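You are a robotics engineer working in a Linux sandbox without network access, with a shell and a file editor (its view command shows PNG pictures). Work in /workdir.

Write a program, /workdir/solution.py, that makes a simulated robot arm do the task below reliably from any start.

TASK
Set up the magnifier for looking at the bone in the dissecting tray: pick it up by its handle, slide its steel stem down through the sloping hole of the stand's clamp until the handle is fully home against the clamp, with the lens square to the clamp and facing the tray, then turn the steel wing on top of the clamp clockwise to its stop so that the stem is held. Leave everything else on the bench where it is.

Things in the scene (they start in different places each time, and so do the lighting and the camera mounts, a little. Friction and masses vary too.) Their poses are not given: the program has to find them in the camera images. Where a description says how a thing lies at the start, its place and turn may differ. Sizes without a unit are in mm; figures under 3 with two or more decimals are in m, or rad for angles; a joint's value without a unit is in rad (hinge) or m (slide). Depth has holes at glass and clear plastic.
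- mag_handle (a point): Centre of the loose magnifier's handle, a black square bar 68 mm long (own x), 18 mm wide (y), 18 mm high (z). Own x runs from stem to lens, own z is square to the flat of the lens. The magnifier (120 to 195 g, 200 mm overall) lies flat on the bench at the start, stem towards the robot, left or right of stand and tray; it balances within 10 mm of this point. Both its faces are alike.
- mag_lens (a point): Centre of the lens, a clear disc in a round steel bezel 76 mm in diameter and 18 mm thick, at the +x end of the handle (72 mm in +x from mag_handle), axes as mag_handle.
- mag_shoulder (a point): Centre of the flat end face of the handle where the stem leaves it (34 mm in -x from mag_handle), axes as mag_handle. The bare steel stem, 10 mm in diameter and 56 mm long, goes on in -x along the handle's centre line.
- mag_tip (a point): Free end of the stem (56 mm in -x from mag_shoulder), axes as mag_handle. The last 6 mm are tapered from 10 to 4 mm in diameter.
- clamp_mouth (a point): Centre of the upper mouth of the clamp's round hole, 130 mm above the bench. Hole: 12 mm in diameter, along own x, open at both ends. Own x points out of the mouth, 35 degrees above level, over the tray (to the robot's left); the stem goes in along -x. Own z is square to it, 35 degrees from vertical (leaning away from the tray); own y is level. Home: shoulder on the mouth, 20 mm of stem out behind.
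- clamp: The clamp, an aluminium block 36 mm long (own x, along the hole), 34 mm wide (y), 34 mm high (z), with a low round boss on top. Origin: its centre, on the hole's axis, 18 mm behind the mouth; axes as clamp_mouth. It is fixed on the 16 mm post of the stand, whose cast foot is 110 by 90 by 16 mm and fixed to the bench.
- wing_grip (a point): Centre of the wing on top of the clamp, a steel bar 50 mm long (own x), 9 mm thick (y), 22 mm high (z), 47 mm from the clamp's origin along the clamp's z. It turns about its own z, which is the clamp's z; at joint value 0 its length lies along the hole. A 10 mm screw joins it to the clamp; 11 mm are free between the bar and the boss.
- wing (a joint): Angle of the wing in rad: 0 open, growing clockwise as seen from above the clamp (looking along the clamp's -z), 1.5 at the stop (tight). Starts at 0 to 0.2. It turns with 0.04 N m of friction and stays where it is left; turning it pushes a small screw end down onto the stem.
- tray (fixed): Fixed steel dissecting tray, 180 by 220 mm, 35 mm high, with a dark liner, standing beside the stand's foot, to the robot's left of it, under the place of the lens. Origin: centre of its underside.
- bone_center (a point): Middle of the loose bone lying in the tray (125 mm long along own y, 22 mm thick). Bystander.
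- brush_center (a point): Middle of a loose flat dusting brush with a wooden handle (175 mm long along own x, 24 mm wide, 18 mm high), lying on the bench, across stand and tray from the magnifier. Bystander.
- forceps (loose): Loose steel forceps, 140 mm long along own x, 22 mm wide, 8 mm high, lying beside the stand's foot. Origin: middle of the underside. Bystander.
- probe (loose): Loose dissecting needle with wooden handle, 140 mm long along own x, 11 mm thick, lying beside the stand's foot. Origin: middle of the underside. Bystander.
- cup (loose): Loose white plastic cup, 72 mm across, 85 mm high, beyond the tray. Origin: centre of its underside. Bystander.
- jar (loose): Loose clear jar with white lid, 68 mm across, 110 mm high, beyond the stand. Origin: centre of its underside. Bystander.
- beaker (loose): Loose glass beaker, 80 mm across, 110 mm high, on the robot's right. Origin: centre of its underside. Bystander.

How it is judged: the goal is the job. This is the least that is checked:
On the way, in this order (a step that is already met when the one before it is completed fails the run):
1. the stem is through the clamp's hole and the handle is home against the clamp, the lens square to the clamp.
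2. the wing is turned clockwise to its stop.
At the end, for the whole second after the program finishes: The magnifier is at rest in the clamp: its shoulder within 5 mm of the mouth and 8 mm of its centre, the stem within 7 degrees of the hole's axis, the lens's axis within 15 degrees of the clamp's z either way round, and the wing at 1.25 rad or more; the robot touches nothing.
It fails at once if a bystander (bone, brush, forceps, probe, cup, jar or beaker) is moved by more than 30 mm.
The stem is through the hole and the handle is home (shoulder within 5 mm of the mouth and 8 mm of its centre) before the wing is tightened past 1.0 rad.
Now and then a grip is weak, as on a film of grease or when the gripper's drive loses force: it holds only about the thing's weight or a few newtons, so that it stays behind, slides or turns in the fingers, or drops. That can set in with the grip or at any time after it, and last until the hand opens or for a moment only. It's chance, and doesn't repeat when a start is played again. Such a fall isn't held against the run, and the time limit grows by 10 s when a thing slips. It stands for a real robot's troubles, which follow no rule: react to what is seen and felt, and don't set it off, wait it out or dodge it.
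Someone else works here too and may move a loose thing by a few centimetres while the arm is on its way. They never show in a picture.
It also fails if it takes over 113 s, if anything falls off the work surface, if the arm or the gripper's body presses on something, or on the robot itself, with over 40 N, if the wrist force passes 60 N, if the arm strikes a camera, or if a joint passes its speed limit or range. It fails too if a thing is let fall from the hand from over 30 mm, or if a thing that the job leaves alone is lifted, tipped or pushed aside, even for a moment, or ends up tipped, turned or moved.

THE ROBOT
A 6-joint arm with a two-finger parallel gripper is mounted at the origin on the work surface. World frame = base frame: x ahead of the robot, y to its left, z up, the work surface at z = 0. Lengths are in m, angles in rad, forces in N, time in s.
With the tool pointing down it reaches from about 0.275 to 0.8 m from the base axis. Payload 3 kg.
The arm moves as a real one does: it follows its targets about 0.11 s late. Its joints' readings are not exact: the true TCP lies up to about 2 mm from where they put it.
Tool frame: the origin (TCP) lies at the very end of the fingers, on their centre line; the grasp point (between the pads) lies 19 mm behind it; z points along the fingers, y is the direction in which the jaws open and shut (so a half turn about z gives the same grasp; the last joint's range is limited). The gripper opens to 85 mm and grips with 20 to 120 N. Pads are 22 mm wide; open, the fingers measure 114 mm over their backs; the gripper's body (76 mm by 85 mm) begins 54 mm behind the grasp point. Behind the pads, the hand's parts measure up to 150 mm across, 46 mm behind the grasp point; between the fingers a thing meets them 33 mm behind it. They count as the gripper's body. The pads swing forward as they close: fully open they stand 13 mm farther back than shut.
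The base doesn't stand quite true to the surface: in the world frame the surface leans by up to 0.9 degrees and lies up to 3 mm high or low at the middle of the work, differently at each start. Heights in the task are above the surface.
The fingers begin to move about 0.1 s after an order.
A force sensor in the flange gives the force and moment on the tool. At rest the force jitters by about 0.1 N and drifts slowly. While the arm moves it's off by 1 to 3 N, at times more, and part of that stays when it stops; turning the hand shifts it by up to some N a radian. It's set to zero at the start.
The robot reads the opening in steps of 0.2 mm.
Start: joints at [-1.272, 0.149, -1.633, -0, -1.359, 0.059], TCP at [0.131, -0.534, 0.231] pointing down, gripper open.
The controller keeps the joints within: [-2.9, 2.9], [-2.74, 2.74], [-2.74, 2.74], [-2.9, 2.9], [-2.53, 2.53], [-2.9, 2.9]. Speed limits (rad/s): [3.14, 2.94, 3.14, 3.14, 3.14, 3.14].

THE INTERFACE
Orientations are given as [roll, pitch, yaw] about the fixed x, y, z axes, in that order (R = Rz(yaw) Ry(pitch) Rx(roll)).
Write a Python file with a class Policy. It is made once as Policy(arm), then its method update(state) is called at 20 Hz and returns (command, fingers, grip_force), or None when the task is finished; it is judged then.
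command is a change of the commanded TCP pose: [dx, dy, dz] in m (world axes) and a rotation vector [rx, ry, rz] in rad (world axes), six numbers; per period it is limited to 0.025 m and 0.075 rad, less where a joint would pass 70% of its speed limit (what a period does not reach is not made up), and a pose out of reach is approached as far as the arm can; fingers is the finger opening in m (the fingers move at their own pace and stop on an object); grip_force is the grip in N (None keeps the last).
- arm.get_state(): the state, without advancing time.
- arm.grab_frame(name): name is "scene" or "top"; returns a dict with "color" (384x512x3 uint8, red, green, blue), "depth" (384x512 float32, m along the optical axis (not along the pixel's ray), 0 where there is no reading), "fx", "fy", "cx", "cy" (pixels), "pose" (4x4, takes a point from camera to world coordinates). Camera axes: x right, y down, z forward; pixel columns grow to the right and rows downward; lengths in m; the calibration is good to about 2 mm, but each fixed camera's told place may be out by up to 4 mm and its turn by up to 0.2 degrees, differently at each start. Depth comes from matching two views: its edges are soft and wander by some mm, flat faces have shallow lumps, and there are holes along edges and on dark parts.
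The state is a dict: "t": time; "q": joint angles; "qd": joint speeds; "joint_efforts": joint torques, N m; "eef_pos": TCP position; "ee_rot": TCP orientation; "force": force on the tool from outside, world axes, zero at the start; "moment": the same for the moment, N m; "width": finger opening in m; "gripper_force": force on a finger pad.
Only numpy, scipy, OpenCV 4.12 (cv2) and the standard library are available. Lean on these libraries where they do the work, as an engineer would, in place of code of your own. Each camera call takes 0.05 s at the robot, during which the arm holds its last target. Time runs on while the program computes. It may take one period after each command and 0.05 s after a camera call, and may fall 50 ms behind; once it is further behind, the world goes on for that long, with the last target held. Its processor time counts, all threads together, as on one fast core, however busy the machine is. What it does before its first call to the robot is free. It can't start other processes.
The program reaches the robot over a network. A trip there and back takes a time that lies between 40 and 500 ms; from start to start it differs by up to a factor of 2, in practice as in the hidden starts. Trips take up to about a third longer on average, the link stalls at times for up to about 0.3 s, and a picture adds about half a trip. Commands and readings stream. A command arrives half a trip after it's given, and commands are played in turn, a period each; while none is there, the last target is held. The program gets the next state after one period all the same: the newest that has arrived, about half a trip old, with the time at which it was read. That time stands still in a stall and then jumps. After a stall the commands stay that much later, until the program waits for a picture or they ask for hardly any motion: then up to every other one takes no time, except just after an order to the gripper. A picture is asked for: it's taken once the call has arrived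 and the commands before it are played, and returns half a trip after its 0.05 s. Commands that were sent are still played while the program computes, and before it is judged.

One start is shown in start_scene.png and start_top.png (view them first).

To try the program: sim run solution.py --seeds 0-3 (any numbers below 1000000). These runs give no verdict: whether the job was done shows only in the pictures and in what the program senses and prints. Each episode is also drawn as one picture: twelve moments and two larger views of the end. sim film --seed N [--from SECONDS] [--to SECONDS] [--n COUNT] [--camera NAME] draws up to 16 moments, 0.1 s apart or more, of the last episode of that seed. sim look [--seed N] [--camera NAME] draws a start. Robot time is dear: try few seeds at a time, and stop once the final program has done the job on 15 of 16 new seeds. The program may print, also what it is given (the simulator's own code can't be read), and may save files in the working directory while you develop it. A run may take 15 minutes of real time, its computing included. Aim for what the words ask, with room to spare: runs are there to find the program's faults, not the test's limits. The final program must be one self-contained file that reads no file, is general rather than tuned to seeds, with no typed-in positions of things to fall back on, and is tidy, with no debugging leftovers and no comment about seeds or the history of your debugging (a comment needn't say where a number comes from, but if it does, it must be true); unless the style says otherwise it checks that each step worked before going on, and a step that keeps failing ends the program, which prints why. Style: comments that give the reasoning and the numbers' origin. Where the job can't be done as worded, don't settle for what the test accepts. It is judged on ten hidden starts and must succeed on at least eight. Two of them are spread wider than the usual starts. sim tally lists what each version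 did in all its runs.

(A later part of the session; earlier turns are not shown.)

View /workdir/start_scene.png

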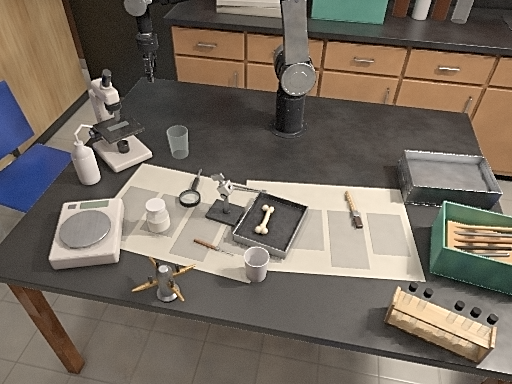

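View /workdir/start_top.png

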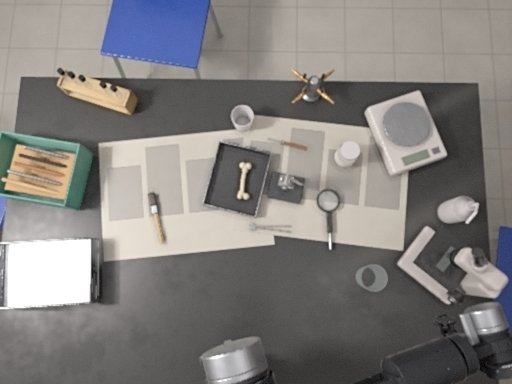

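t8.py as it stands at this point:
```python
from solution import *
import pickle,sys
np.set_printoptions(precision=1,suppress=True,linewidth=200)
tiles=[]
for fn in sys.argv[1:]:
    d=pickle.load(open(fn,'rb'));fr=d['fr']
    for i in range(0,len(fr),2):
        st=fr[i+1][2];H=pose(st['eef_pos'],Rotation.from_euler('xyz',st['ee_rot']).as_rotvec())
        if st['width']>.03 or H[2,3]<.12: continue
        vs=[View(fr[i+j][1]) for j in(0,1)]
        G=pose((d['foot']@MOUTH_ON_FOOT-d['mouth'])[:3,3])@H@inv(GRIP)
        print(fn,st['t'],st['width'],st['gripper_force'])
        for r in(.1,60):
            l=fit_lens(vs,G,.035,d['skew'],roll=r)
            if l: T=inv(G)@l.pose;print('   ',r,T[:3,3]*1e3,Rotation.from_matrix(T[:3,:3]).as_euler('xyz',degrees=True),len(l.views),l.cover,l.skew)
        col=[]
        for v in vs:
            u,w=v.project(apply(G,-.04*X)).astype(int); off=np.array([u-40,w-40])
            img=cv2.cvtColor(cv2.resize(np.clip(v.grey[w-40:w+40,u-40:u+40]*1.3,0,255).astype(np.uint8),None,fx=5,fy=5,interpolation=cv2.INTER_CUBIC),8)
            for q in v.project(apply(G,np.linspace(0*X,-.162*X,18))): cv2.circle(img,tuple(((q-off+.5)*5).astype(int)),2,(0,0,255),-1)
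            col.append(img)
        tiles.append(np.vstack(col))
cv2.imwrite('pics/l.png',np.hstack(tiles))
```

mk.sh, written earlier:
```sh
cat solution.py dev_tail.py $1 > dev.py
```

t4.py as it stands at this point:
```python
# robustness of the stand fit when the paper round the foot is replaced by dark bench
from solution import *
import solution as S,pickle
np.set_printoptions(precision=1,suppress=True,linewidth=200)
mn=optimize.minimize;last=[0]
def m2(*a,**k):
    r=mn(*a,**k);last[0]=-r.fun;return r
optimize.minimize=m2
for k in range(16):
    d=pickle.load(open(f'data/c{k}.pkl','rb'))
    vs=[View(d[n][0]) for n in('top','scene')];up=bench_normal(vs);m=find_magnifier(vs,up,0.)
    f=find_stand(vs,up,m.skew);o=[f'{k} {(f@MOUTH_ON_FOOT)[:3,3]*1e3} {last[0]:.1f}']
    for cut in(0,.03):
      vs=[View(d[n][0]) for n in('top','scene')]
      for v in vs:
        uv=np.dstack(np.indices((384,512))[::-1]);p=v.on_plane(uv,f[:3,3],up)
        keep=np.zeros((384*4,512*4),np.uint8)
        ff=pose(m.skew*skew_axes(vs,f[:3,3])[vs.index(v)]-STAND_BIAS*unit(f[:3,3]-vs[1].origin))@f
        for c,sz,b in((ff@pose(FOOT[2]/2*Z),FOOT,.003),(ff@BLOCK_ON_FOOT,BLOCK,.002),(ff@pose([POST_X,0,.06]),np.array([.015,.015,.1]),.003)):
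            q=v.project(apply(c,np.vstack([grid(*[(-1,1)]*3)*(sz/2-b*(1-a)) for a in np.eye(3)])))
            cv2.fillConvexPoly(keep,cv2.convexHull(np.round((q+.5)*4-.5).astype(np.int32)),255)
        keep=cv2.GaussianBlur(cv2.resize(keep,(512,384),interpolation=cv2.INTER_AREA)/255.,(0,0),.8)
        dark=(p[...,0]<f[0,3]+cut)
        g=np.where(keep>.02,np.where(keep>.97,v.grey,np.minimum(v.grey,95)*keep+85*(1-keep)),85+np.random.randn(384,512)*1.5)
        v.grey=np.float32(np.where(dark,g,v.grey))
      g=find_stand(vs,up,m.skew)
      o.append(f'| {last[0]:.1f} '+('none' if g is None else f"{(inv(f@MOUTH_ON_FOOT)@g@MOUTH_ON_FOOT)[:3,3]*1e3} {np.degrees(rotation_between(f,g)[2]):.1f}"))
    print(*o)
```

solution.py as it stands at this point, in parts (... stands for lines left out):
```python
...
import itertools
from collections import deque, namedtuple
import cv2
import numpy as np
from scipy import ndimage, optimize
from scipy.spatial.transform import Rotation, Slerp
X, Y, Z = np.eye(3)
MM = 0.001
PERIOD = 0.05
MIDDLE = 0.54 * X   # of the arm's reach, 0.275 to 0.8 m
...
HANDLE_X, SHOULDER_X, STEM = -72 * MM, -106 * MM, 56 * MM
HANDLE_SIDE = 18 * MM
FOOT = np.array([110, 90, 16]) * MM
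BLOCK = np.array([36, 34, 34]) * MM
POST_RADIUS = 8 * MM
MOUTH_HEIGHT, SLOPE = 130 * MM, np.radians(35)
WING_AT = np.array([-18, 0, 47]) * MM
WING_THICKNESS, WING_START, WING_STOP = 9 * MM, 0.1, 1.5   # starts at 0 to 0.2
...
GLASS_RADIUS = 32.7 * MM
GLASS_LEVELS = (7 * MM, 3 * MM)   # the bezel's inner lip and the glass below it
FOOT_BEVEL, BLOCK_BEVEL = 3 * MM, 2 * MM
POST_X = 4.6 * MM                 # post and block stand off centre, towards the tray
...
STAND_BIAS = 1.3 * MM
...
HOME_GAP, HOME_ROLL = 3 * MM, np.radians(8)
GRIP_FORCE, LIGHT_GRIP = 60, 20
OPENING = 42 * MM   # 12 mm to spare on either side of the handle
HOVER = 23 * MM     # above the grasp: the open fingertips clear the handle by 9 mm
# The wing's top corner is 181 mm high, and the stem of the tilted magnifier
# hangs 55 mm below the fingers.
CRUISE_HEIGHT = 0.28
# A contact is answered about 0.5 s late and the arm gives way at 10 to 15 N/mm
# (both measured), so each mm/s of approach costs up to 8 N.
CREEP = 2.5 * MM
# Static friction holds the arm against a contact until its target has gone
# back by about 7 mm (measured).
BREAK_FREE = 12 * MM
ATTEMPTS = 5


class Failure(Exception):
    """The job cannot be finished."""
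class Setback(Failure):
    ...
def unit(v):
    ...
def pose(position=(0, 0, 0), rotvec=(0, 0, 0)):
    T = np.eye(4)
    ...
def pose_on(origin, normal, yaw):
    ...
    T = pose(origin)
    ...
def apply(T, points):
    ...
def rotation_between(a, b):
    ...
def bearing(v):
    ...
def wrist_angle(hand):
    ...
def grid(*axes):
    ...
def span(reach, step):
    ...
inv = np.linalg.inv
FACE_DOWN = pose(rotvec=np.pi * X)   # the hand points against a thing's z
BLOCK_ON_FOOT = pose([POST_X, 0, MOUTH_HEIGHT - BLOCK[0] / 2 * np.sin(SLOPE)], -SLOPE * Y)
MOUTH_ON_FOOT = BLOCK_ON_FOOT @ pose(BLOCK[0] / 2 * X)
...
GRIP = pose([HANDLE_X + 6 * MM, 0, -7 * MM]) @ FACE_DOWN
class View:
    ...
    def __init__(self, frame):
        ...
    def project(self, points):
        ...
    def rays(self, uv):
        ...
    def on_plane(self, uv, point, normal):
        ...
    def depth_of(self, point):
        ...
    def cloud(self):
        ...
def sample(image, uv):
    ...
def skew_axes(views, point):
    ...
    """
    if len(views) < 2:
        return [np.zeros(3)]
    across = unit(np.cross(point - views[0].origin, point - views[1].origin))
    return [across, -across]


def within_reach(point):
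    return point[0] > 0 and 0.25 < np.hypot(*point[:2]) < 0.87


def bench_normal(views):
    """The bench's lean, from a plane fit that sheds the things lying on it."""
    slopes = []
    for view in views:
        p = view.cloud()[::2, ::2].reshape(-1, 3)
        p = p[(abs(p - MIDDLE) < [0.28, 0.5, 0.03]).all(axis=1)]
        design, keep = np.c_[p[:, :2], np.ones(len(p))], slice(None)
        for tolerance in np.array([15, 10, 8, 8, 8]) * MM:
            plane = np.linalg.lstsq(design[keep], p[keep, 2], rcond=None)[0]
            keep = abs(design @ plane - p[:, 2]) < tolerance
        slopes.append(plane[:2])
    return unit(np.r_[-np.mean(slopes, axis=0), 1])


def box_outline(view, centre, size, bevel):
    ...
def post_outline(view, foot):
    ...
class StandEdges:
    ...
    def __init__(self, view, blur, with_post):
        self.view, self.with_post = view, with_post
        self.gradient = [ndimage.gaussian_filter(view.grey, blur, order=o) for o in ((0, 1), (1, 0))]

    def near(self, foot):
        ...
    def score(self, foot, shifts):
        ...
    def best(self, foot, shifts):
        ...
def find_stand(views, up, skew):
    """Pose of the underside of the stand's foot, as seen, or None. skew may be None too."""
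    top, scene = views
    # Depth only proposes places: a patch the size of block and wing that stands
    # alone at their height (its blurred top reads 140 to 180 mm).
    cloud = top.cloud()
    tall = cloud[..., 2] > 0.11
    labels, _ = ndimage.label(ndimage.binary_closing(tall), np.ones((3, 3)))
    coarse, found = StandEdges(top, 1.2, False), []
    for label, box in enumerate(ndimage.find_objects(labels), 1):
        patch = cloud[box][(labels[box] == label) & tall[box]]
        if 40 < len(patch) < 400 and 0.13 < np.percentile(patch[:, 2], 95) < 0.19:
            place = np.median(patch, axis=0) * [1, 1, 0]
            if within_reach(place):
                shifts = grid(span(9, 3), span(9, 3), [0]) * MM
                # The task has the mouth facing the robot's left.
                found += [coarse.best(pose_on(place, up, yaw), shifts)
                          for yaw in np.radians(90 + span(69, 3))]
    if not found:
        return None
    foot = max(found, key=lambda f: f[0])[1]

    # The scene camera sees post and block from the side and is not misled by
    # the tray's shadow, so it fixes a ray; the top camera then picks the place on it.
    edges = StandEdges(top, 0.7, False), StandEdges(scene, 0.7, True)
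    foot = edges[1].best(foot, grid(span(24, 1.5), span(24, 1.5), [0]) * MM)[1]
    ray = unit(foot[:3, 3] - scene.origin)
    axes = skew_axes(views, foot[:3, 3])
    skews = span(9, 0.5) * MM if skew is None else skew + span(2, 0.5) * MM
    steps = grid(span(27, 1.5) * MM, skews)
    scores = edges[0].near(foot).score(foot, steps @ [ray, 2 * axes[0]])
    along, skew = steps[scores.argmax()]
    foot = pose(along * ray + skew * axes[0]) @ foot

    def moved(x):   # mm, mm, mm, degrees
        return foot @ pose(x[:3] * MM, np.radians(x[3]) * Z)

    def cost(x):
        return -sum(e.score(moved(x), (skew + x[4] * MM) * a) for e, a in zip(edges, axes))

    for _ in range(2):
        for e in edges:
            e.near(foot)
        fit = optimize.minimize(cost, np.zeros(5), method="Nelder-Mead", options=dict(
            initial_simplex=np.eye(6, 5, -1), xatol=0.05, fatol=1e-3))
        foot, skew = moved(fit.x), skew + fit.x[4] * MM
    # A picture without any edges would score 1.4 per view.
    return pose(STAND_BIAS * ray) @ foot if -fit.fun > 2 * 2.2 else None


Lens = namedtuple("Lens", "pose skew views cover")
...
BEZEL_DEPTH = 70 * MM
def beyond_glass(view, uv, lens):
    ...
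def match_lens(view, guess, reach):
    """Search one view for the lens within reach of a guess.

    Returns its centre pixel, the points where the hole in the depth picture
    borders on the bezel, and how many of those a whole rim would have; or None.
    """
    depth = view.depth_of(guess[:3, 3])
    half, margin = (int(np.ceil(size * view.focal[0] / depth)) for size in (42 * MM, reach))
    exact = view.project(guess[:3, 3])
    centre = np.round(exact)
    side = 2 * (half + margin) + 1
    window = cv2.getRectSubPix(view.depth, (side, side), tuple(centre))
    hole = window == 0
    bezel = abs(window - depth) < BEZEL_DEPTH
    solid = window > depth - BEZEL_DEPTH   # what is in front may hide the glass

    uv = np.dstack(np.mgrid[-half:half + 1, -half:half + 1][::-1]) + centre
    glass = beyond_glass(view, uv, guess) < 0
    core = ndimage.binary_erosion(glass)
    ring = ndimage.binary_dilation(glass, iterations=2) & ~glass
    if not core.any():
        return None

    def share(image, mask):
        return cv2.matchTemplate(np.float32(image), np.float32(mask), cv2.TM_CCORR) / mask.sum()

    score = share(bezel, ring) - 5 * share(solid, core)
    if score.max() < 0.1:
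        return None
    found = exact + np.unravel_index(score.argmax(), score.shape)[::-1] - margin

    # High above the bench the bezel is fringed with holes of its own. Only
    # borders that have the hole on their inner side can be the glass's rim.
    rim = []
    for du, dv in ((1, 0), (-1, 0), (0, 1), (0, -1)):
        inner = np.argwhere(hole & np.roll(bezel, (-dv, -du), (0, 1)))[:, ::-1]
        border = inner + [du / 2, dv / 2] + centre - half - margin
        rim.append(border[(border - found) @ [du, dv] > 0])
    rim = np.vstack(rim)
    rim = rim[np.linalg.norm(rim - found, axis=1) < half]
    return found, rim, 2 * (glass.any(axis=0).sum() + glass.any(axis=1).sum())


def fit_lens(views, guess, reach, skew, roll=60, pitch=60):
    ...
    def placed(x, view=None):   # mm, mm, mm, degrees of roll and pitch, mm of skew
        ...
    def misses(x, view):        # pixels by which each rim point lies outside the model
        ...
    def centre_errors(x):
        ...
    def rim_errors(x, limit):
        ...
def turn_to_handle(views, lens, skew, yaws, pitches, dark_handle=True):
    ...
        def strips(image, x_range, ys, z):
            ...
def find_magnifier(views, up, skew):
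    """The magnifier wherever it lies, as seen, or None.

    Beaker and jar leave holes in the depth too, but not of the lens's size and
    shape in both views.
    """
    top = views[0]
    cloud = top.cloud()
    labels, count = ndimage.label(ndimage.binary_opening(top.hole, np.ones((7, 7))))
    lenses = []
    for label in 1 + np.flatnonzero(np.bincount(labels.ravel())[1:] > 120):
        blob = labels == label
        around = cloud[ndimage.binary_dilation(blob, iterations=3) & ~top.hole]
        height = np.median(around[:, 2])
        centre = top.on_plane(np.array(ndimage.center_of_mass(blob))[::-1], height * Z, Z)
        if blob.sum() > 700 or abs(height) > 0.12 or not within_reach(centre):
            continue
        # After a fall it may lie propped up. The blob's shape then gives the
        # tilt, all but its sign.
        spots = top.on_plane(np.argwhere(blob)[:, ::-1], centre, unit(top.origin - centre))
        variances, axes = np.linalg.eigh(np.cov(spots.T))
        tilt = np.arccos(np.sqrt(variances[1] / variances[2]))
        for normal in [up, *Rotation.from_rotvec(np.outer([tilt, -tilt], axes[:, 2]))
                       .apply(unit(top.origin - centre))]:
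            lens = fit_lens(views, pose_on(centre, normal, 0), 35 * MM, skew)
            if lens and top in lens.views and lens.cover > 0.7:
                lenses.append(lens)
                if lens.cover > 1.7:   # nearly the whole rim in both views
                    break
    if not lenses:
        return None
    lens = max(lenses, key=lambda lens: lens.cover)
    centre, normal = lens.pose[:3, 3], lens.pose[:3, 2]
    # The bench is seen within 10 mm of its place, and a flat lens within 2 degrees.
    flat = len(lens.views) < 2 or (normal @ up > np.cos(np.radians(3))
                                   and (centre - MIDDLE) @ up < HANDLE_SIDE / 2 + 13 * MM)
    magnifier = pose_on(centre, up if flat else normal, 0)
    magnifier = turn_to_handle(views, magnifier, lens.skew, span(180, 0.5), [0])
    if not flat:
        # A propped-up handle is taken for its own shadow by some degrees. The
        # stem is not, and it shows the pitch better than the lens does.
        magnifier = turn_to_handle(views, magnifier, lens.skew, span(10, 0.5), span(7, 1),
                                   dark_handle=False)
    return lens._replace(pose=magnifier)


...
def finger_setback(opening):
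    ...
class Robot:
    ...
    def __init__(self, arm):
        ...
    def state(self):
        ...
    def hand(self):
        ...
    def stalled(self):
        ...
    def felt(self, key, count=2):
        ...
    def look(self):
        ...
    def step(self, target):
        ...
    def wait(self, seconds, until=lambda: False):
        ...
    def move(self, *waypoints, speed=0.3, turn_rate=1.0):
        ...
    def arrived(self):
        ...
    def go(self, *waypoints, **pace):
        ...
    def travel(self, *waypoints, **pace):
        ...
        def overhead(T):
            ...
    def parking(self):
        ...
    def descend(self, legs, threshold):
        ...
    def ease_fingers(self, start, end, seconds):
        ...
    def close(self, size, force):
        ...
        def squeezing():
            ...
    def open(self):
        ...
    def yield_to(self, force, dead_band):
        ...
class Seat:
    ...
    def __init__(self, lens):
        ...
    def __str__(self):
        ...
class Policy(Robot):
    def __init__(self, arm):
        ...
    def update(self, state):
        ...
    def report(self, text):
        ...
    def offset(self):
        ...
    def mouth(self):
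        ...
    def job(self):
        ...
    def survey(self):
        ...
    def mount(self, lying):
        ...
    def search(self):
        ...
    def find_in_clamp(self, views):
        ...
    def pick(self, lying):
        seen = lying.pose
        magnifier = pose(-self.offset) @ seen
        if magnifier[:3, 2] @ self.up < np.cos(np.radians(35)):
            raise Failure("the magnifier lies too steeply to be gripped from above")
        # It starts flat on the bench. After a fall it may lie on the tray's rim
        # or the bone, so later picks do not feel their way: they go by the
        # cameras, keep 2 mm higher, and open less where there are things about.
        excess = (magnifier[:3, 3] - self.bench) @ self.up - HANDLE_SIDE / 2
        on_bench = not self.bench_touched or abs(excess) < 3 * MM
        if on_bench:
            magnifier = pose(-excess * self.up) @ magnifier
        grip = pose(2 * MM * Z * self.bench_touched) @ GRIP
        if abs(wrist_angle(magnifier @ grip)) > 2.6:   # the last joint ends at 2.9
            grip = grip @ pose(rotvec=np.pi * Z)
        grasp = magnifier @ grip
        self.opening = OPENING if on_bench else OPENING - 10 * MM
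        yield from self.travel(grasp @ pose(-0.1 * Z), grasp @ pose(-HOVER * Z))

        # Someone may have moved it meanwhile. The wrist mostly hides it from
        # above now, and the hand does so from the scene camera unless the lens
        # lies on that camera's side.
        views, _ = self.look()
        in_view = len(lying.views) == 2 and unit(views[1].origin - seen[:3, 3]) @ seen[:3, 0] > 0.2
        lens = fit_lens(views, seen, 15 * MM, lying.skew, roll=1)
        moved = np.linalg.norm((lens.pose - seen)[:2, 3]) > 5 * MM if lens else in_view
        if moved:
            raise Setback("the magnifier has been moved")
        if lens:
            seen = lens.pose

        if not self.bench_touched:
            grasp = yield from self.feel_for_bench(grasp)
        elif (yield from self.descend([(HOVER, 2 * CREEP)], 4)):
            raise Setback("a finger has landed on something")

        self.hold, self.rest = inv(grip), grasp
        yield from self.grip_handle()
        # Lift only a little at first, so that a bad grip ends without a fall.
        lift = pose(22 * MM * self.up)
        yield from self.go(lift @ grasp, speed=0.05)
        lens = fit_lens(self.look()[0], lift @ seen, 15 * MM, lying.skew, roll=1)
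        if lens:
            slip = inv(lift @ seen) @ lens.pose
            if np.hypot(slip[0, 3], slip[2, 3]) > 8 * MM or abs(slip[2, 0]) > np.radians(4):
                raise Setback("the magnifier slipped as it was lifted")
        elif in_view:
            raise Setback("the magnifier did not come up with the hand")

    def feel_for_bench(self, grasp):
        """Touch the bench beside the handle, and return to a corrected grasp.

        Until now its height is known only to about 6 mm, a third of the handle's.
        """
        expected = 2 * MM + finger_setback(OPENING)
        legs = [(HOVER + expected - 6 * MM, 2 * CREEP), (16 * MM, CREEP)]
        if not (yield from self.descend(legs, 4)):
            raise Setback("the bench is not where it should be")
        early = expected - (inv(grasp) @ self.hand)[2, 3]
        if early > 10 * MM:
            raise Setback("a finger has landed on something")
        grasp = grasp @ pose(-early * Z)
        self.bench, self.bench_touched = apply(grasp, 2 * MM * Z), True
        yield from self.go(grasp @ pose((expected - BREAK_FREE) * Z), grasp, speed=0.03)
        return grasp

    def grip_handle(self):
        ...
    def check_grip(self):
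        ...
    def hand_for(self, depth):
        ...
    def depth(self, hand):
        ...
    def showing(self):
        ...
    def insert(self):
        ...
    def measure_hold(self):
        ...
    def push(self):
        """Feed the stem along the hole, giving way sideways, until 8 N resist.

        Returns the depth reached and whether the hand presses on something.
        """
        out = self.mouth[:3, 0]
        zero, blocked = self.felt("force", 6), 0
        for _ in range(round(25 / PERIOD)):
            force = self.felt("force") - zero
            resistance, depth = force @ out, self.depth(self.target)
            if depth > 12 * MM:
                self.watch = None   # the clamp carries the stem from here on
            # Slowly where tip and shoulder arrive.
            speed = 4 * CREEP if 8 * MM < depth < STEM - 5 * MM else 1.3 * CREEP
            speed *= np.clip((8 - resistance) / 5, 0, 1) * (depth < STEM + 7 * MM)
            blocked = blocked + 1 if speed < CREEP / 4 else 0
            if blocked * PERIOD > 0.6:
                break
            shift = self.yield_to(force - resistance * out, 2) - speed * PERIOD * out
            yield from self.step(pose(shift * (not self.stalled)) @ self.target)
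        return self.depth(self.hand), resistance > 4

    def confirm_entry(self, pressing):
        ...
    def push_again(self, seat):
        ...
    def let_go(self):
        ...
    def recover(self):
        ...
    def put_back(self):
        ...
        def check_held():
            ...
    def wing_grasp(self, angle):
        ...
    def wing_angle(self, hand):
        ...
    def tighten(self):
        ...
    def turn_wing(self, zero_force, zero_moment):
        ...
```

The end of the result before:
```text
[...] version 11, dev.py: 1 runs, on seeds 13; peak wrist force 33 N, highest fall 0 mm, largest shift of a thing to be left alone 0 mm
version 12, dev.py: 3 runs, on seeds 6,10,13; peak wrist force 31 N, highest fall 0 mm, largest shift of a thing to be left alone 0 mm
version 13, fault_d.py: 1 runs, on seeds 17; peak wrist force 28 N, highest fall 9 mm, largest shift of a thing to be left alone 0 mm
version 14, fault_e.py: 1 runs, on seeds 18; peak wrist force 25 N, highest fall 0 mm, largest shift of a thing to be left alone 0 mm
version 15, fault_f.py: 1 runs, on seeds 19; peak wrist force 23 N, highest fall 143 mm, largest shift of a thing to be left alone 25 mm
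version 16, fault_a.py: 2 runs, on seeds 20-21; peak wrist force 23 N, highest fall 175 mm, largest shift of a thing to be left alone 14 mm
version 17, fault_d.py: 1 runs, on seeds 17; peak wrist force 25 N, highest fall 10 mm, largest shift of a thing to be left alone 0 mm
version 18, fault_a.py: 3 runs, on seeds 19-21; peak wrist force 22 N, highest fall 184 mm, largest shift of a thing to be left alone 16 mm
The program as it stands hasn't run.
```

```bash
cd /workdir && sed -n 1000,1200p solution.py; python3 t8.py logs/r335347_24223.pkl
```

View /workdir/pics/l.png

```text
        yield from self.wait(0.3)
        if self.hold is not None:
            yield from self.put_back()
            yield from self.open()
            self.hold = None
        yield from self.move(self.target @ pose(-50 * MM * Z), speed=0.15)
        yield from self.travel(self.parking())

    def put_back(self):
        """Set the magnifier down where it came from, unless it is gone already.

        One end may hang up to 110 mm low; in a light grip it swings level when
        that end meets the bench.
        """
        def check_held():
            if self.state["width"] < 3 * MM:
                raise Setback("the hand is empty")

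        self.watch = check_held
        try:
            tip = apply(inv(self.mouth) @ self.target @ self.hold, (SHOULDER_X - STEM) * X)
            if np.linalg.norm(tip[1:]) < 20 * MM and tip[0] < 40 * MM:
                draw_out = pose((40 * MM - tip[0]) * self.mouth[:3, 0])
                yield from self.move(draw_out @ self.target, speed=0.06)
            away = (inv(self.rest) @ self.target)[:3, 3]
            if np.linalg.norm(away[:2]) > 5 * MM or away[2] < -0.11:
                yield from self.travel(self.rest @ pose(-0.11 * Z), speed=0.22, turn_rate=0.9)
            height = -(inv(self.rest) @ self.target)[2, 3] - 1 * MM
            self.grip_force = LIGHT_GRIP
            slow = min(height, 12 * MM)
            yield from self.descend([(height - slow, 35 * MM), (slow, 2 * CREEP)], 15)
        except Setback as reason:
            self.report(reason)

    # Tightening

    def wing_grasp(self, angle):
        # The fingertips stop 3 mm short of the bar's lower edge.
        return self.mouth @ pose(WING_AT - 8 * MM * Z, -angle * Z) @ FACE_DOWN

    def wing_angle(self, hand):
        """The wing's angle when this hand drives it: it lags as far as the gap
        between the 22 mm pads lets it stand askew."""
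        lag = np.arctan(max(self.state["width"] - WING_THICKNESS, 0) / (22 * MM))
        return -bearing((inv(self.mouth) @ hand)[:, 0]) - lag

    def tighten(self):
        angle = WING_START
        for _ in range(ATTEMPTS):
            yield from self.go(self.wing_grasp(angle), speed=0.06)
            zeros = self.felt("force", 6), self.felt("moment", 6)
            # Closing lines the wing up with the pads, and shows that it is there.
            width = yield from self.close(WING_THICKNESS, LIGHT_GRIP)
            stopped = abs(width - WING_THICKNESS) < 3 * MM and (yield from self.turn_wing(*zeros))
            angle = self.wing_angle(self.hand)
            self.target = self.hand
            yield from self.open()
            if stopped:
                break
            self.report(f"the wing did not follow the hand beyond {angle:.2f} rad")
            angle = np.clip(angle, WING_START, WING_STOP - 0.2)
        yield from self.go(self.target @ pose(-70 * MM * Z), speed=0.12)
        if not stopped:
            raise Failure("the wing does not go to its stop")
        self.report(f"the wing's stop was felt at {angle:.2f} rad")

    def turn_wing(self, zero_force, zero_moment):
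        """Turn clockwise until the stop is felt; False if the wing stays behind."""
        # The hand's axis is some 2 mm off the wing's. Pads that squeeze the wing
        # make over 40 N of that at the wrist (measured), so they get 5 mm of play
        # and drive it as a spanner does.
        self.opening = WING_THICKNESS + 5 * MM
        axis, overrun = self.mouth[:3, 2], WING_STOP + 0.25
        for _ in range(round(12 / PERIOD)):
            reached, sent = self.wing_angle(self.hand), self.wing_angle(self.target)
            # The screw on the stem and an off-centre push make up to 0.2 N m
            # (measured); the stop has to show as twice that.
            if (self.felt("moment") - zero_moment) @ axis > 0.4 and reached > WING_STOP - 0.12:
                return True
            if self.state["width"] > self.opening + 4 * MM or reached > overrun - 0.02:
                return False
            rate = 0.5 if sent < WING_STOP - 0.08 else 0.09 * (sent < overrun)
            # The dead band covers the shift that turning gives the sensor's zero.
            shift = self.yield_to(self.felt("force") - zero_force, 5)
            yield from self.step(pose(shift) @ self.target @ pose(rotvec=rate * PERIOD * Z))
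        return False
logs/r335347_24223.pkl 48.5583 0.016554 57.45399841340259
    0.1 [-0.6  4.5 -0. ] [  0.  -23.1  -0. ] 1 0.3333333333333333 0.0010250555690966723
    60 [ 1.6  1.3 -5.8] [  2.7 -12.7  -0.3] 2 0.9025974025974026 -0.0003990526537496213
logs/r335347_24223.pkl 49.6583 0.016554 57.45391003671102
    0.1 [-0.6  5.7 -0. ] [  0.  -20.5  -0. ] 1 0.35714285714285715 0.001023906780596839
    60 [-1.9  1.3 -8.1] [  1.9 -11.8  -0.2] 2 0.8712121212121212 0.0010563604753837782
logs/r335347_24223.pkl 84.4083 0.016368 57.73234363273332
    0.1 [-1.  -0.  -7.5] [ 0.  -9.9 -0. ] 2 0.8376623376623377 0.0010270303134721614
    60 [ 3.5  2.  -0. ] [ 7.3 -9.6 -0.6] 1 0.7261904761904762 0.0010251402860251924
```

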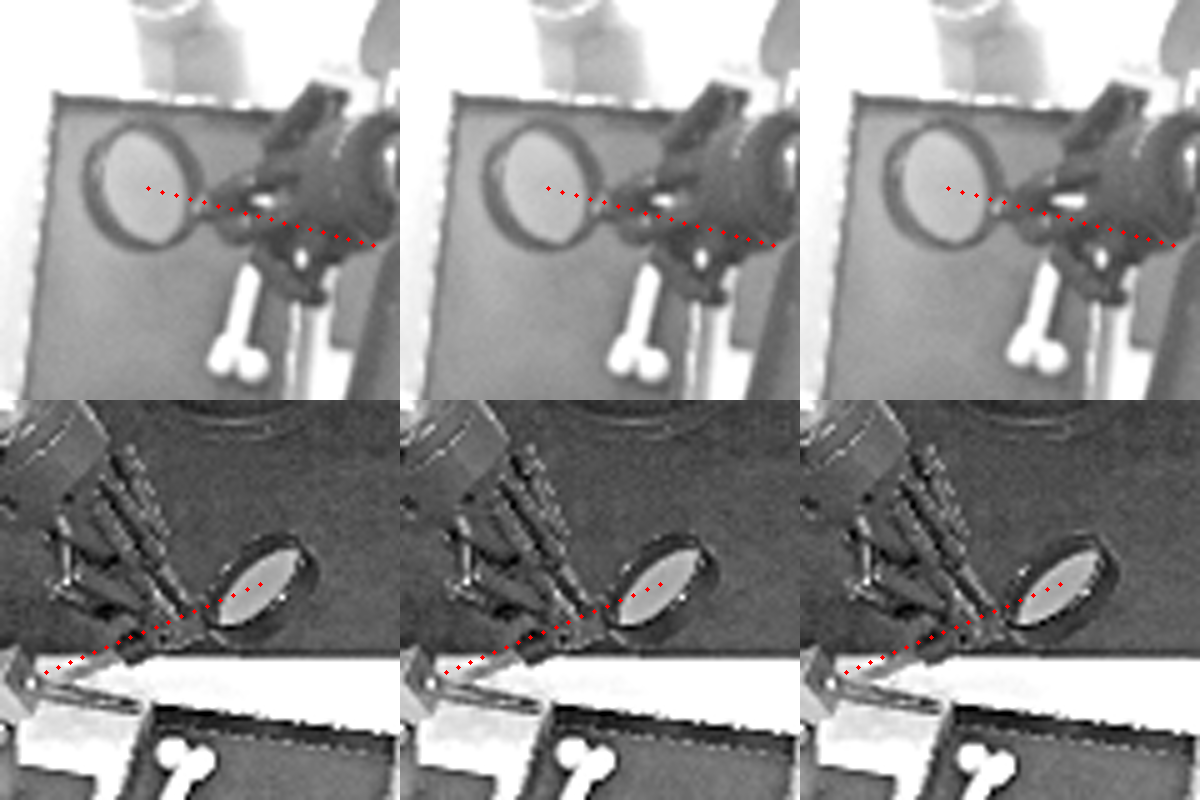

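```bash
cd /workdir && cat > t9.py <<'E'
from solution import *
import pickle,sys
np.set_printoptions(precision=1,suppress=True,linewidth=200)
tiles=[]
for fn in sys.argv[1:]:
    d=pickle.load(open(fn,'rb'));fr=d['fr']
    for i in range(0,len(fr),2):
        st=fr[i+1][2];H=pose(st['eef_pos'],Rotation.from_euler('xyz',st['ee_rot']).as_rotvec())
        if st['width']>.03 or H[2,3]<.12: continue
        vs=[View(fr[i+j][1]) for j in(0,1)]
        G=pose((d['foot']@MOUTH_ON_FOOT-d['mouth'])[:3,3])@H@inv(GRIP)
        l=fit_lens(vs,G,.035,d['skew'],roll=60)
        col=[]
        for v in vs:
            u,w=v.project(G[:3,3]).astype(int); off=np.array([u-25,w-25])
            g=np.clip(v.grey[w-25:w+25,u-25:u+25]*1.3,0,255).astype(np.uint8)
            dd=v.depth[w-25:w+25,u-25:u+25]; 
            img=cv2.cvtColor(g,8); img[dd==0,0]=255; img[abs(dd-v.depth_of(G[:3,3]))<.07,1]//=2
            img=cv2.resize(img,None,fx=8,fy=8,interpolation=0)
            a=np.linspace(0,6.28,40); c=np.c_[np.cos(a)*GLASS_RADIUS,np.sin(a)*GLASS_RADIUS,0*a+.007]
            for T,co in((G,(0,0,255)),(l.pose,(0,255,0))):
              for q in v.project(apply(T,c)): cv2.circle(img,tuple(((q-off+.5)*8).astype(int)),2,co,-1)
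            col.append(img)
        tiles.append(np.vstack(col))
cv2.imwrite('pics/l.png',np.hstack(tiles))
E
python3 t9.py logs/r335347_24223.pkl
```

View /workdir/pics/l.png

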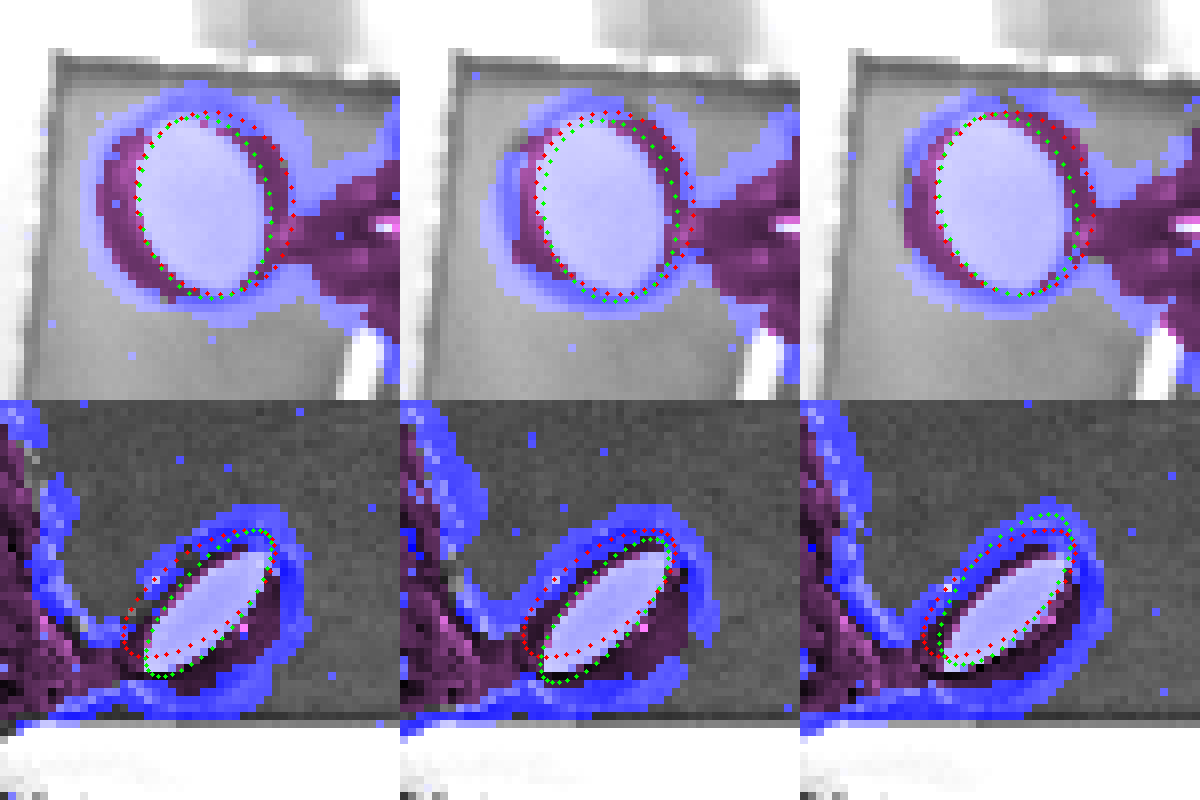

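```bash
cd /workdir && cat t7.py; python3 t7.py logs/r335347_24223.pkl logs/r296771_24131.pkl
```

View /workdir/pics/l.png

```text
from solution import *
import pickle,sys
np.set_printoptions(precision=1,suppress=True,linewidth=200)
rows=[]
for fn in sys.argv[1:]:
    d=pickle.load(open(fn,'rb'));fr=d['fr'];tiles=[]
    for i in range(2,len(fr),2):
        st=fr[i][2]
        if st['eef_pos'][2]<.27: continue
        vs=[View(fr[i+j][1]) for j in(0,1)];m=find_magnifier(vs,d['up'],d['skew'])
        if m is None: print(fn,st['t'],None);c=d['mouth'][:3,3]*[1,1,0]
        else:
            c=apply(m.pose,HANDLE_X*X*.7)
            print(fn,'%.1f'%st['t'],m.pose[:3,3]*1e3,Rotation.from_matrix(m.pose[:3,:3]).as_euler('xyz',degrees=True),len(m.views),'%.2f'%m.cover,'prop %.1f'%(((m.pose-d['foot'])[:3,3]@d['up']-.009)*1e3))
        if st['t']<15 or len(tiles)>=4: continue
        for v in vs:
            u,w=v.project(c).astype(int); off=np.array([u-48,w-48])
            img=cv2.cvtColor(cv2.resize(np.clip(v.grey[w-48:w+48,u-48:u+48]*1.3,0,255).astype(np.uint8),None,fx=5,fy=5,interpolation=cv2.INTER_CUBIC),8)
            if m:
              for q in v.project(apply(m.pose,np.linspace(0*X,-.162*X,18))): cv2.circle(img,tuple(((q-off+.5)*5).astype(int)),2,(0,0,255),-1)
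            tiles.append(img)
    rows.append(np.hstack((tiles+[np.zeros((480,480,3),np.uint8)]*4)[:4]))
cv2.imwrite('pics/l.png',np.vstack(rows))
logs/r335347_24223.pkl 29.6 [600.6 109.3  29.6] [-7.2 12.3 84.4] 2 1.53 prop 16.5
logs/r335347_24223.pkl 65.6 [606.4 109.4  29.7] [-5.6 12.3 84.4] 2 1.75 prop 16.7
logs/r335347_24223.pkl 100.4 [612.8 109.7  29.6] [-5.5 11.6 83.4] 2 1.58 prop 16.7
logs/r296771_24131.pkl 30.525 None
logs/r296771_24131.pkl 32.5 None
logs/r296771_24131.pkl 34.5083 None
```

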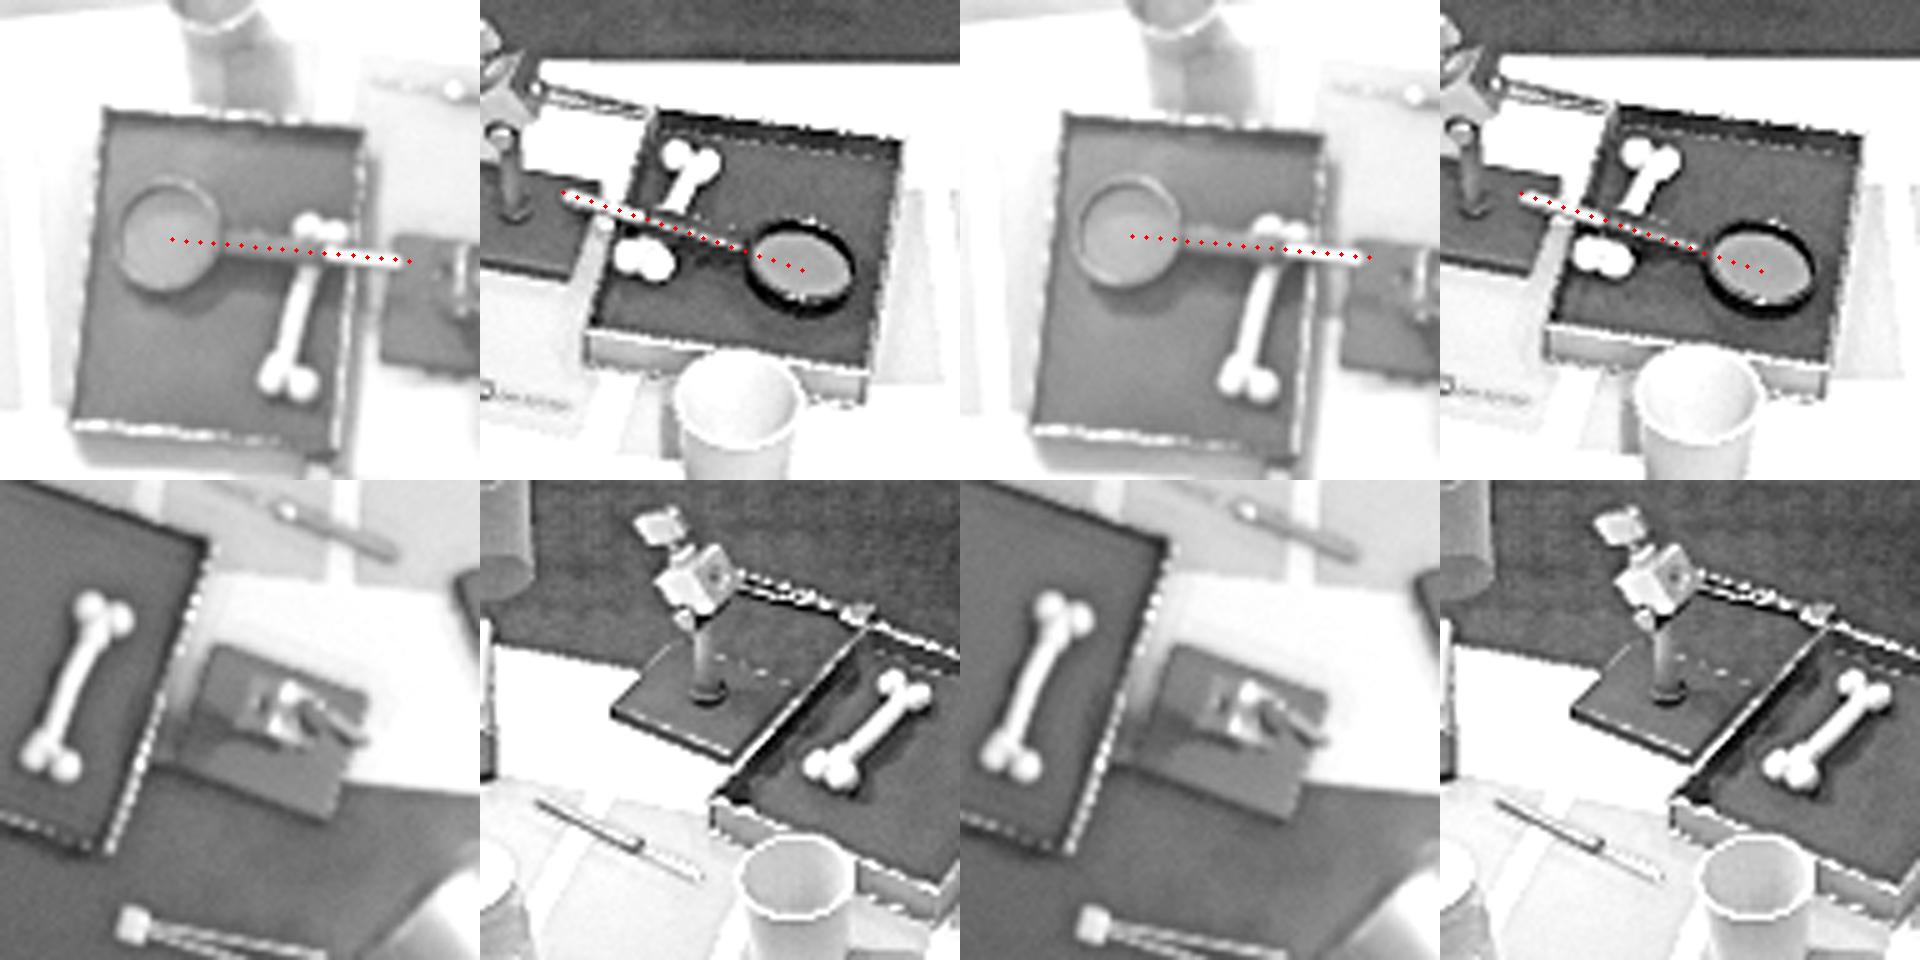

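```bash
cd /workdir && python3 - <<'E'
import pickle,cv2,numpy as np
d=pickle.load(open('logs/r296771_24131.pkl','rb'));fr=d['fr']
im=[]
for n,f,s in fr[-2:]:
    c=f['color'][...,::-1].copy(); h=c.copy(); h[f['depth']==0]=(255,0,0)
    im.append(np.vstack([c,h]))
cv2.imwrite('pics/l.png',cv2.resize(np.hstack(im),None,fx=1.6,fy=1.6))
E
```

View /workdir/pics/l.png

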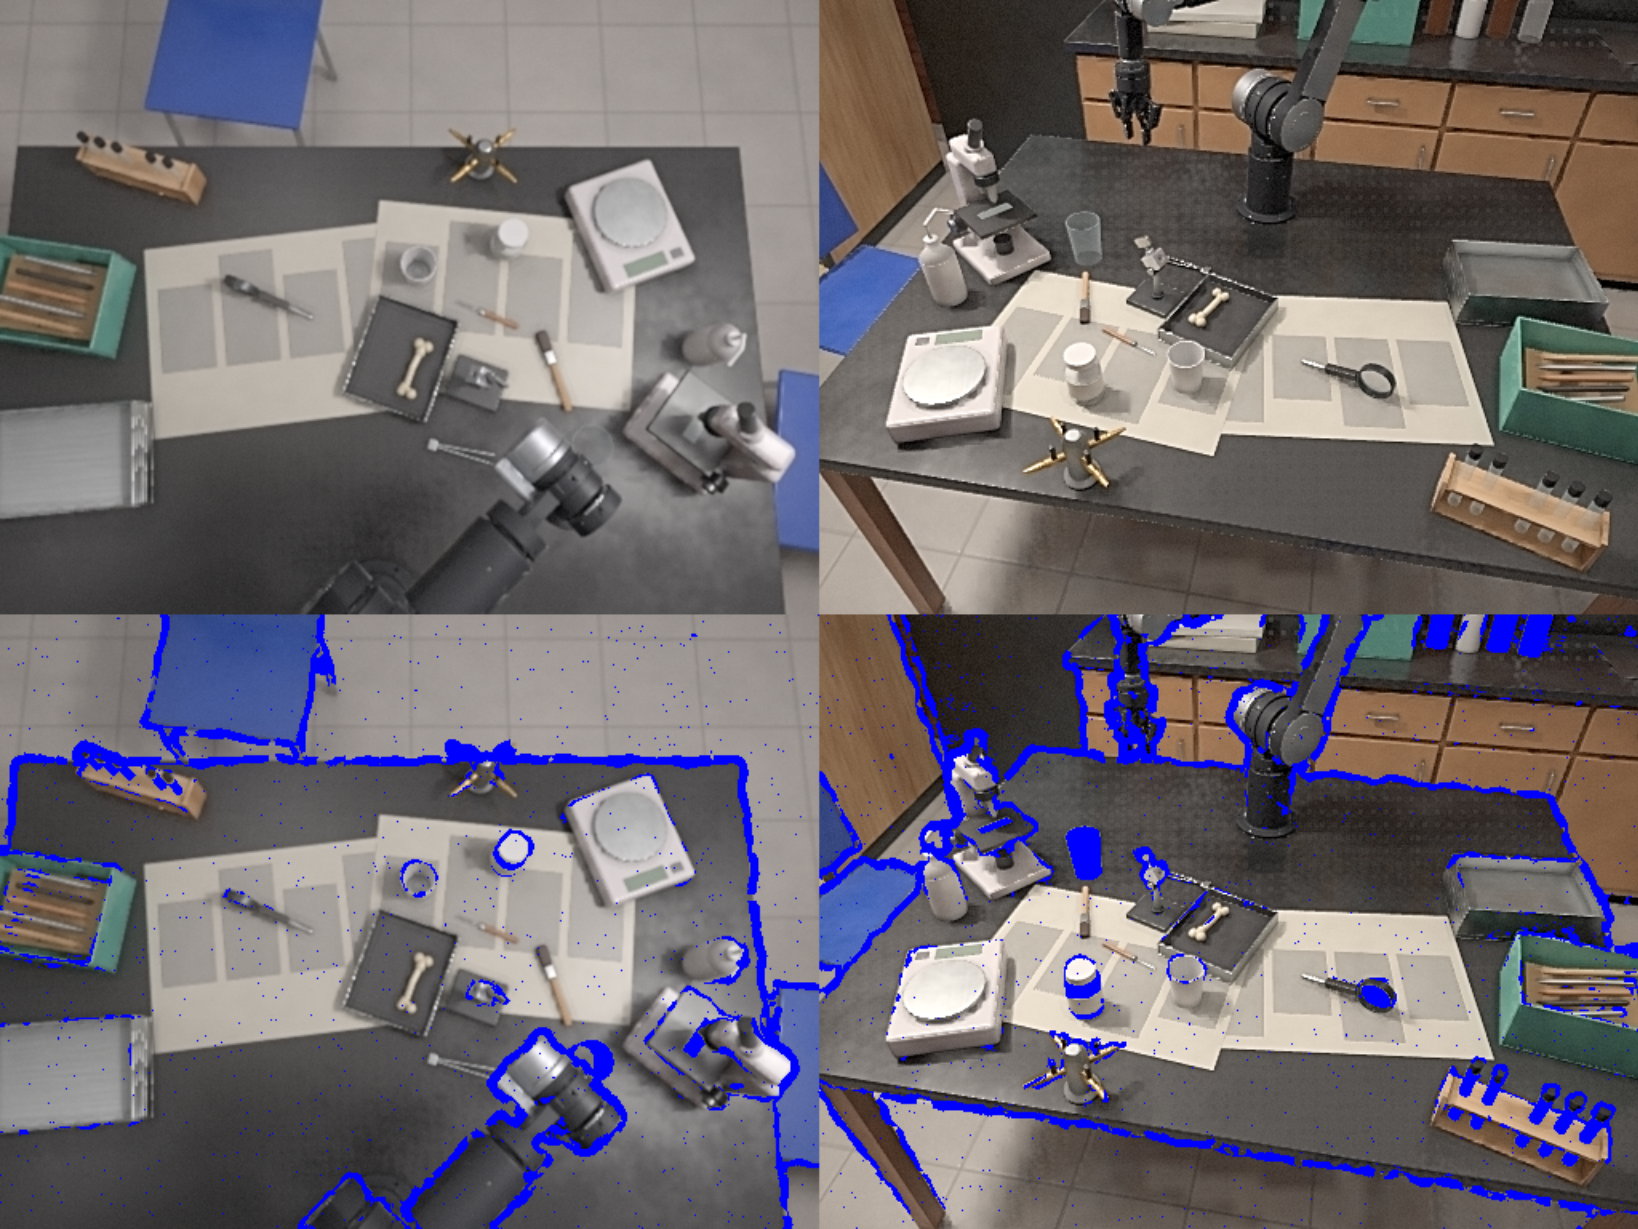

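```bash
cd /workdir && cp solution.py old/solution_before_tidy.py && python3 - <<'E'
s=open('solution.py').read()
def rep(a,b,n=1):
    global s
    assert s.count(a)==n,(a,s.count(a))
    s=s.replace(a,b)
rep('''CREEP = 2.5 * MM
''','''CREEP = 2.5 * MM
CONTACT = 4   # N; the task has the sensor off by 1 to 3 N while the arm moves
''')
rep('self.descend(legs, 4)','self.descend(legs, CONTACT)')
rep('self.descend([(HOVER, 2 * CREEP)], 4)','self.descend([(HOVER, 2 * CREEP)], CONTACT)')
rep('return self.depth(self.hand), resistance > 4','return self.depth(self.hand), resistance > CONTACT')
rep('''def within_reach(point):
''','''def within_reach(point):
    """The arm's reach, widened because the lens lies 72 mm from the handle."""
''')
rep('''        design, keep = np.c_[p[:, :2], np.ones(len(p))], slice(None)
''','''        design, keep = np.c_[p[:, :2], np.ones(len(p))], slice(None)
        # The last tolerance still has to admit the depth pictures' lumps.
''')
rep('''    """Pose of the underside of the stand's foot, as seen, or None. skew may be None too."""
''','''    """Pose of the underside of the stand's foot, as seen, or None.

    If the skew is None, it is searched for as well.
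    """
''')
rep('''    depth = view.depth_of(guess[:3, 3])
    half,''','''    depth = view.depth_of(guess[:3, 3])
    # The template takes in the bezel's 38 mm radius and a good pixel more.
    half,''')
rep('''    lenses = []
    for label in''','''    lenses = []
    # At 3 mm a pixel the glass covers about 370; the limits leave room for a
    # tilt and for a fringe of holes.
    for label in''')
rep('''        grip = pose(2 * MM * Z * self.bench_touched) @ GRIP
''','''        grip = pose(2 * MM * Z) @ GRIP if self.bench_touched else GRIP
''')
rep('''        self.gradient = [ndimage.gaussian_filter(view.grey, blur, order=o) for o in ((0, 1), (1, 0))]
''','''        self.gradient = [ndimage.gaussian_filter(view.grey, blur, order=order)
                         for order in ((0, 1), (1, 0))]
''')
rep('''            if np.hypot(slip[0, 3], slip[2, 3]) > 8 * MM''','''            # Left behind, the lens would be 22 mm off; the limits are well under that.
            if np.hypot(slip[0, 3], slip[2, 3]) > 8 * MM''')
open('solution.py','w').write(s)
E
awk 'length>100{print FILENAME": "FNR": "length}' solution.py; python3 -m pyflakes solution.py 2>&1 | head; python3 -c "import solution"; grep -n -i -E "seed|debug|open\(|pickle|TODO" solution.py; wc -l solution.py
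python3 - <<'E'
import ast,re,collections
src=open('/workdir/solution.py').read()
t=ast.parse(src)
names=[n.name for n in ast.walk(t) if isinstance(n,(ast.FunctionDef,ast.ClassDef))]+[x.id for n in t.body if isinstance(n,ast.Assign) for x in ast.walk(n.targets[0]) if isinstance(x,ast.Name)]
print([n for n in names if len(re.findall(r'\b'+n+r'\b',src))<2])
E
```

```bash
cd /workdir && sim run solution.py --seeds 100-103
```

```text
641:    def open(self):
1000:        yield from self.open()
1014:            yield from self.open()
1067:            yield from self.open()
1096 solution.py
['__str__', 'update']
```

```text
seed 100: ran (61.79 s, 0.66 s of it while the program computed)
  peaks (forces smoothed over 0.04 s; joint_speed as a share of its limit): {'wrist_N': 24.37, 'joint_speed': 0.37}
  printed:
     58.7 s: the wing's stop was felt at 1.54 rad
     60.3 s: done: shoulder 0.9 mm from the mouth, lens -1.2 degrees from square
seed 101: ran (65.31 s, 0.7 s of it while the program computed)
  peaks (forces smoothed over 0.04 s; joint_speed as a share of its limit): {'wrist_N': 28.43, 'joint_speed': 0.5}
  printed:
     62.3 s: the wing's stop was felt at 1.53 rad
     63.8 s: done: shoulder -0.5 mm from the mouth, lens -1.4 degrees from square
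seed 102: ran (67.3 s, 1.0 s of it while the program computed)
  peaks (forces smoothed over 0.04 s; joint_speed as a share of its limit): {'wrist_N': 22.99, 'joint_speed': 0.48}; upsets: ['magnifier was moved 26 mm at 5.9 s']
  printed:
      8.3 s: the magnifier has been moved
     64.8 s: the wing's stop was felt at 1.54 rad
     65.8 s: done: shoulder -0.2 mm from the mouth, lens -0.3 degrees from square
seed 103: stopped at 113.01 s: out of time (113.01 s, 1.52 s of it while the program computed)
  peaks (forces smoothed over 0.04 s; joint_speed as a share of its limit): {'wrist_N': 18.52, 'joint_speed': 0.25}; upsets: ['magnifier was moved 18 mm at 4.9 s']
  printed:
      7.7 s: the magnifier has been moved
     40.6 s: the lens is not where the hand should hold it
     79.8 s: the lens is not where the hand should hold it
seed 100 drawn, picture: /workdir/pics/film_56_100.png
seed 101 drawn, picture: /workdir/pics/film_56_101.png
seed 102 drawn, picture: /workdir/pics/film_56_102.png
seed 103 drawn, picture: /workdir/pics/film_56_103.png
4 run
```

View /workdir/pics/film_56_103.png

```bash
cd /workdir && sim film --seed 103 --from 39.5 --to 40 --n 1 --camera scene; sim film --seed 103 --from 39.5 --to 40 --n 1 --camera top; cat mk.sh
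```

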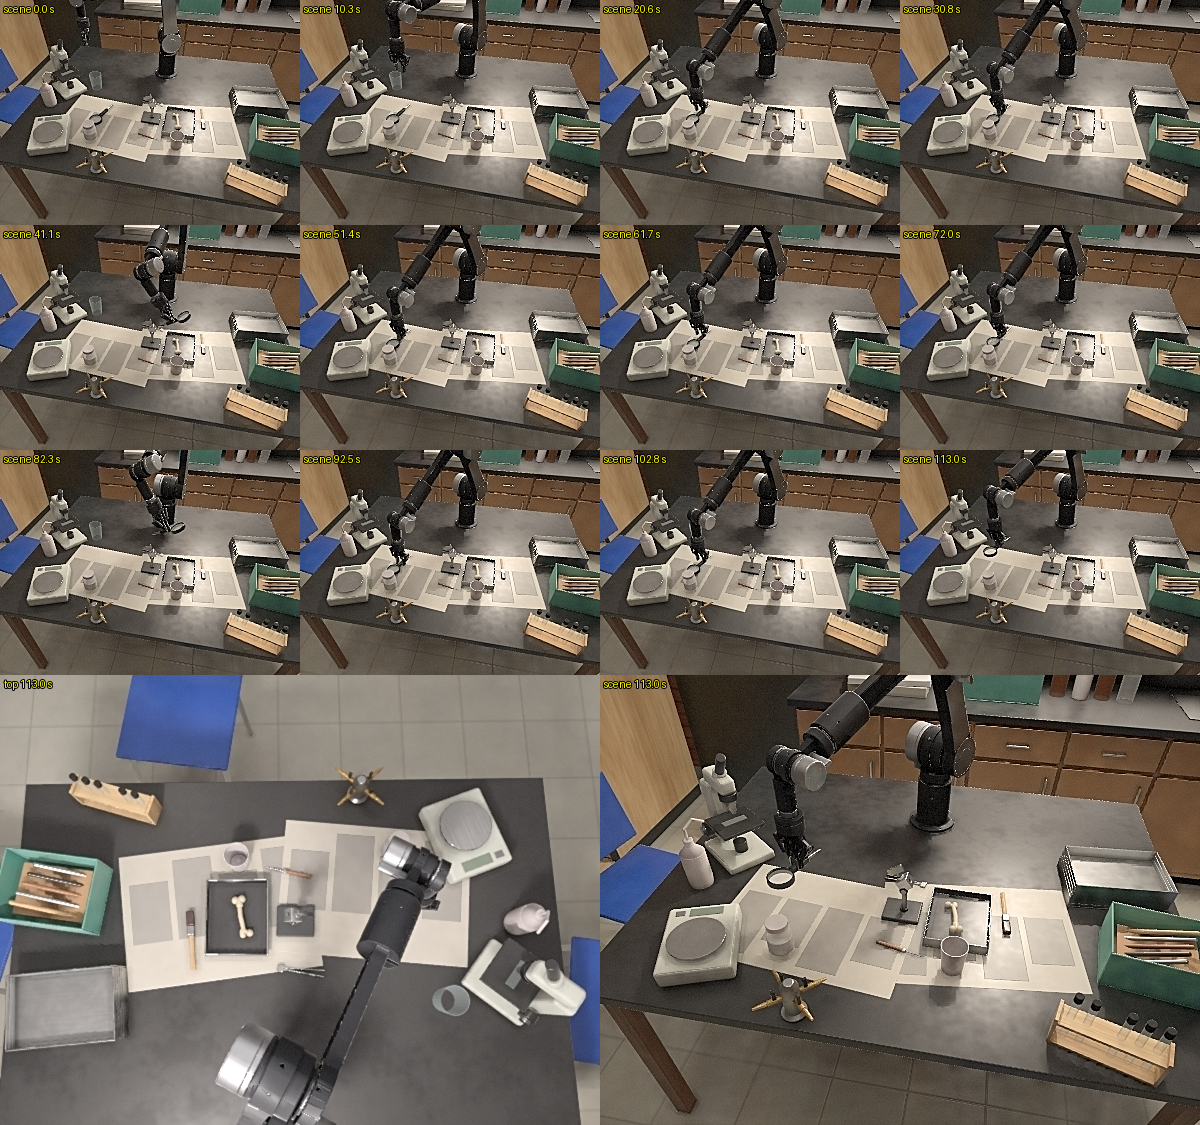

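```text
picture: /workdir/pics/part_0_103.png
picture: /workdir/pics/part_1_103.png
cat solution.py dev_tail.py $1 > dev.py
```

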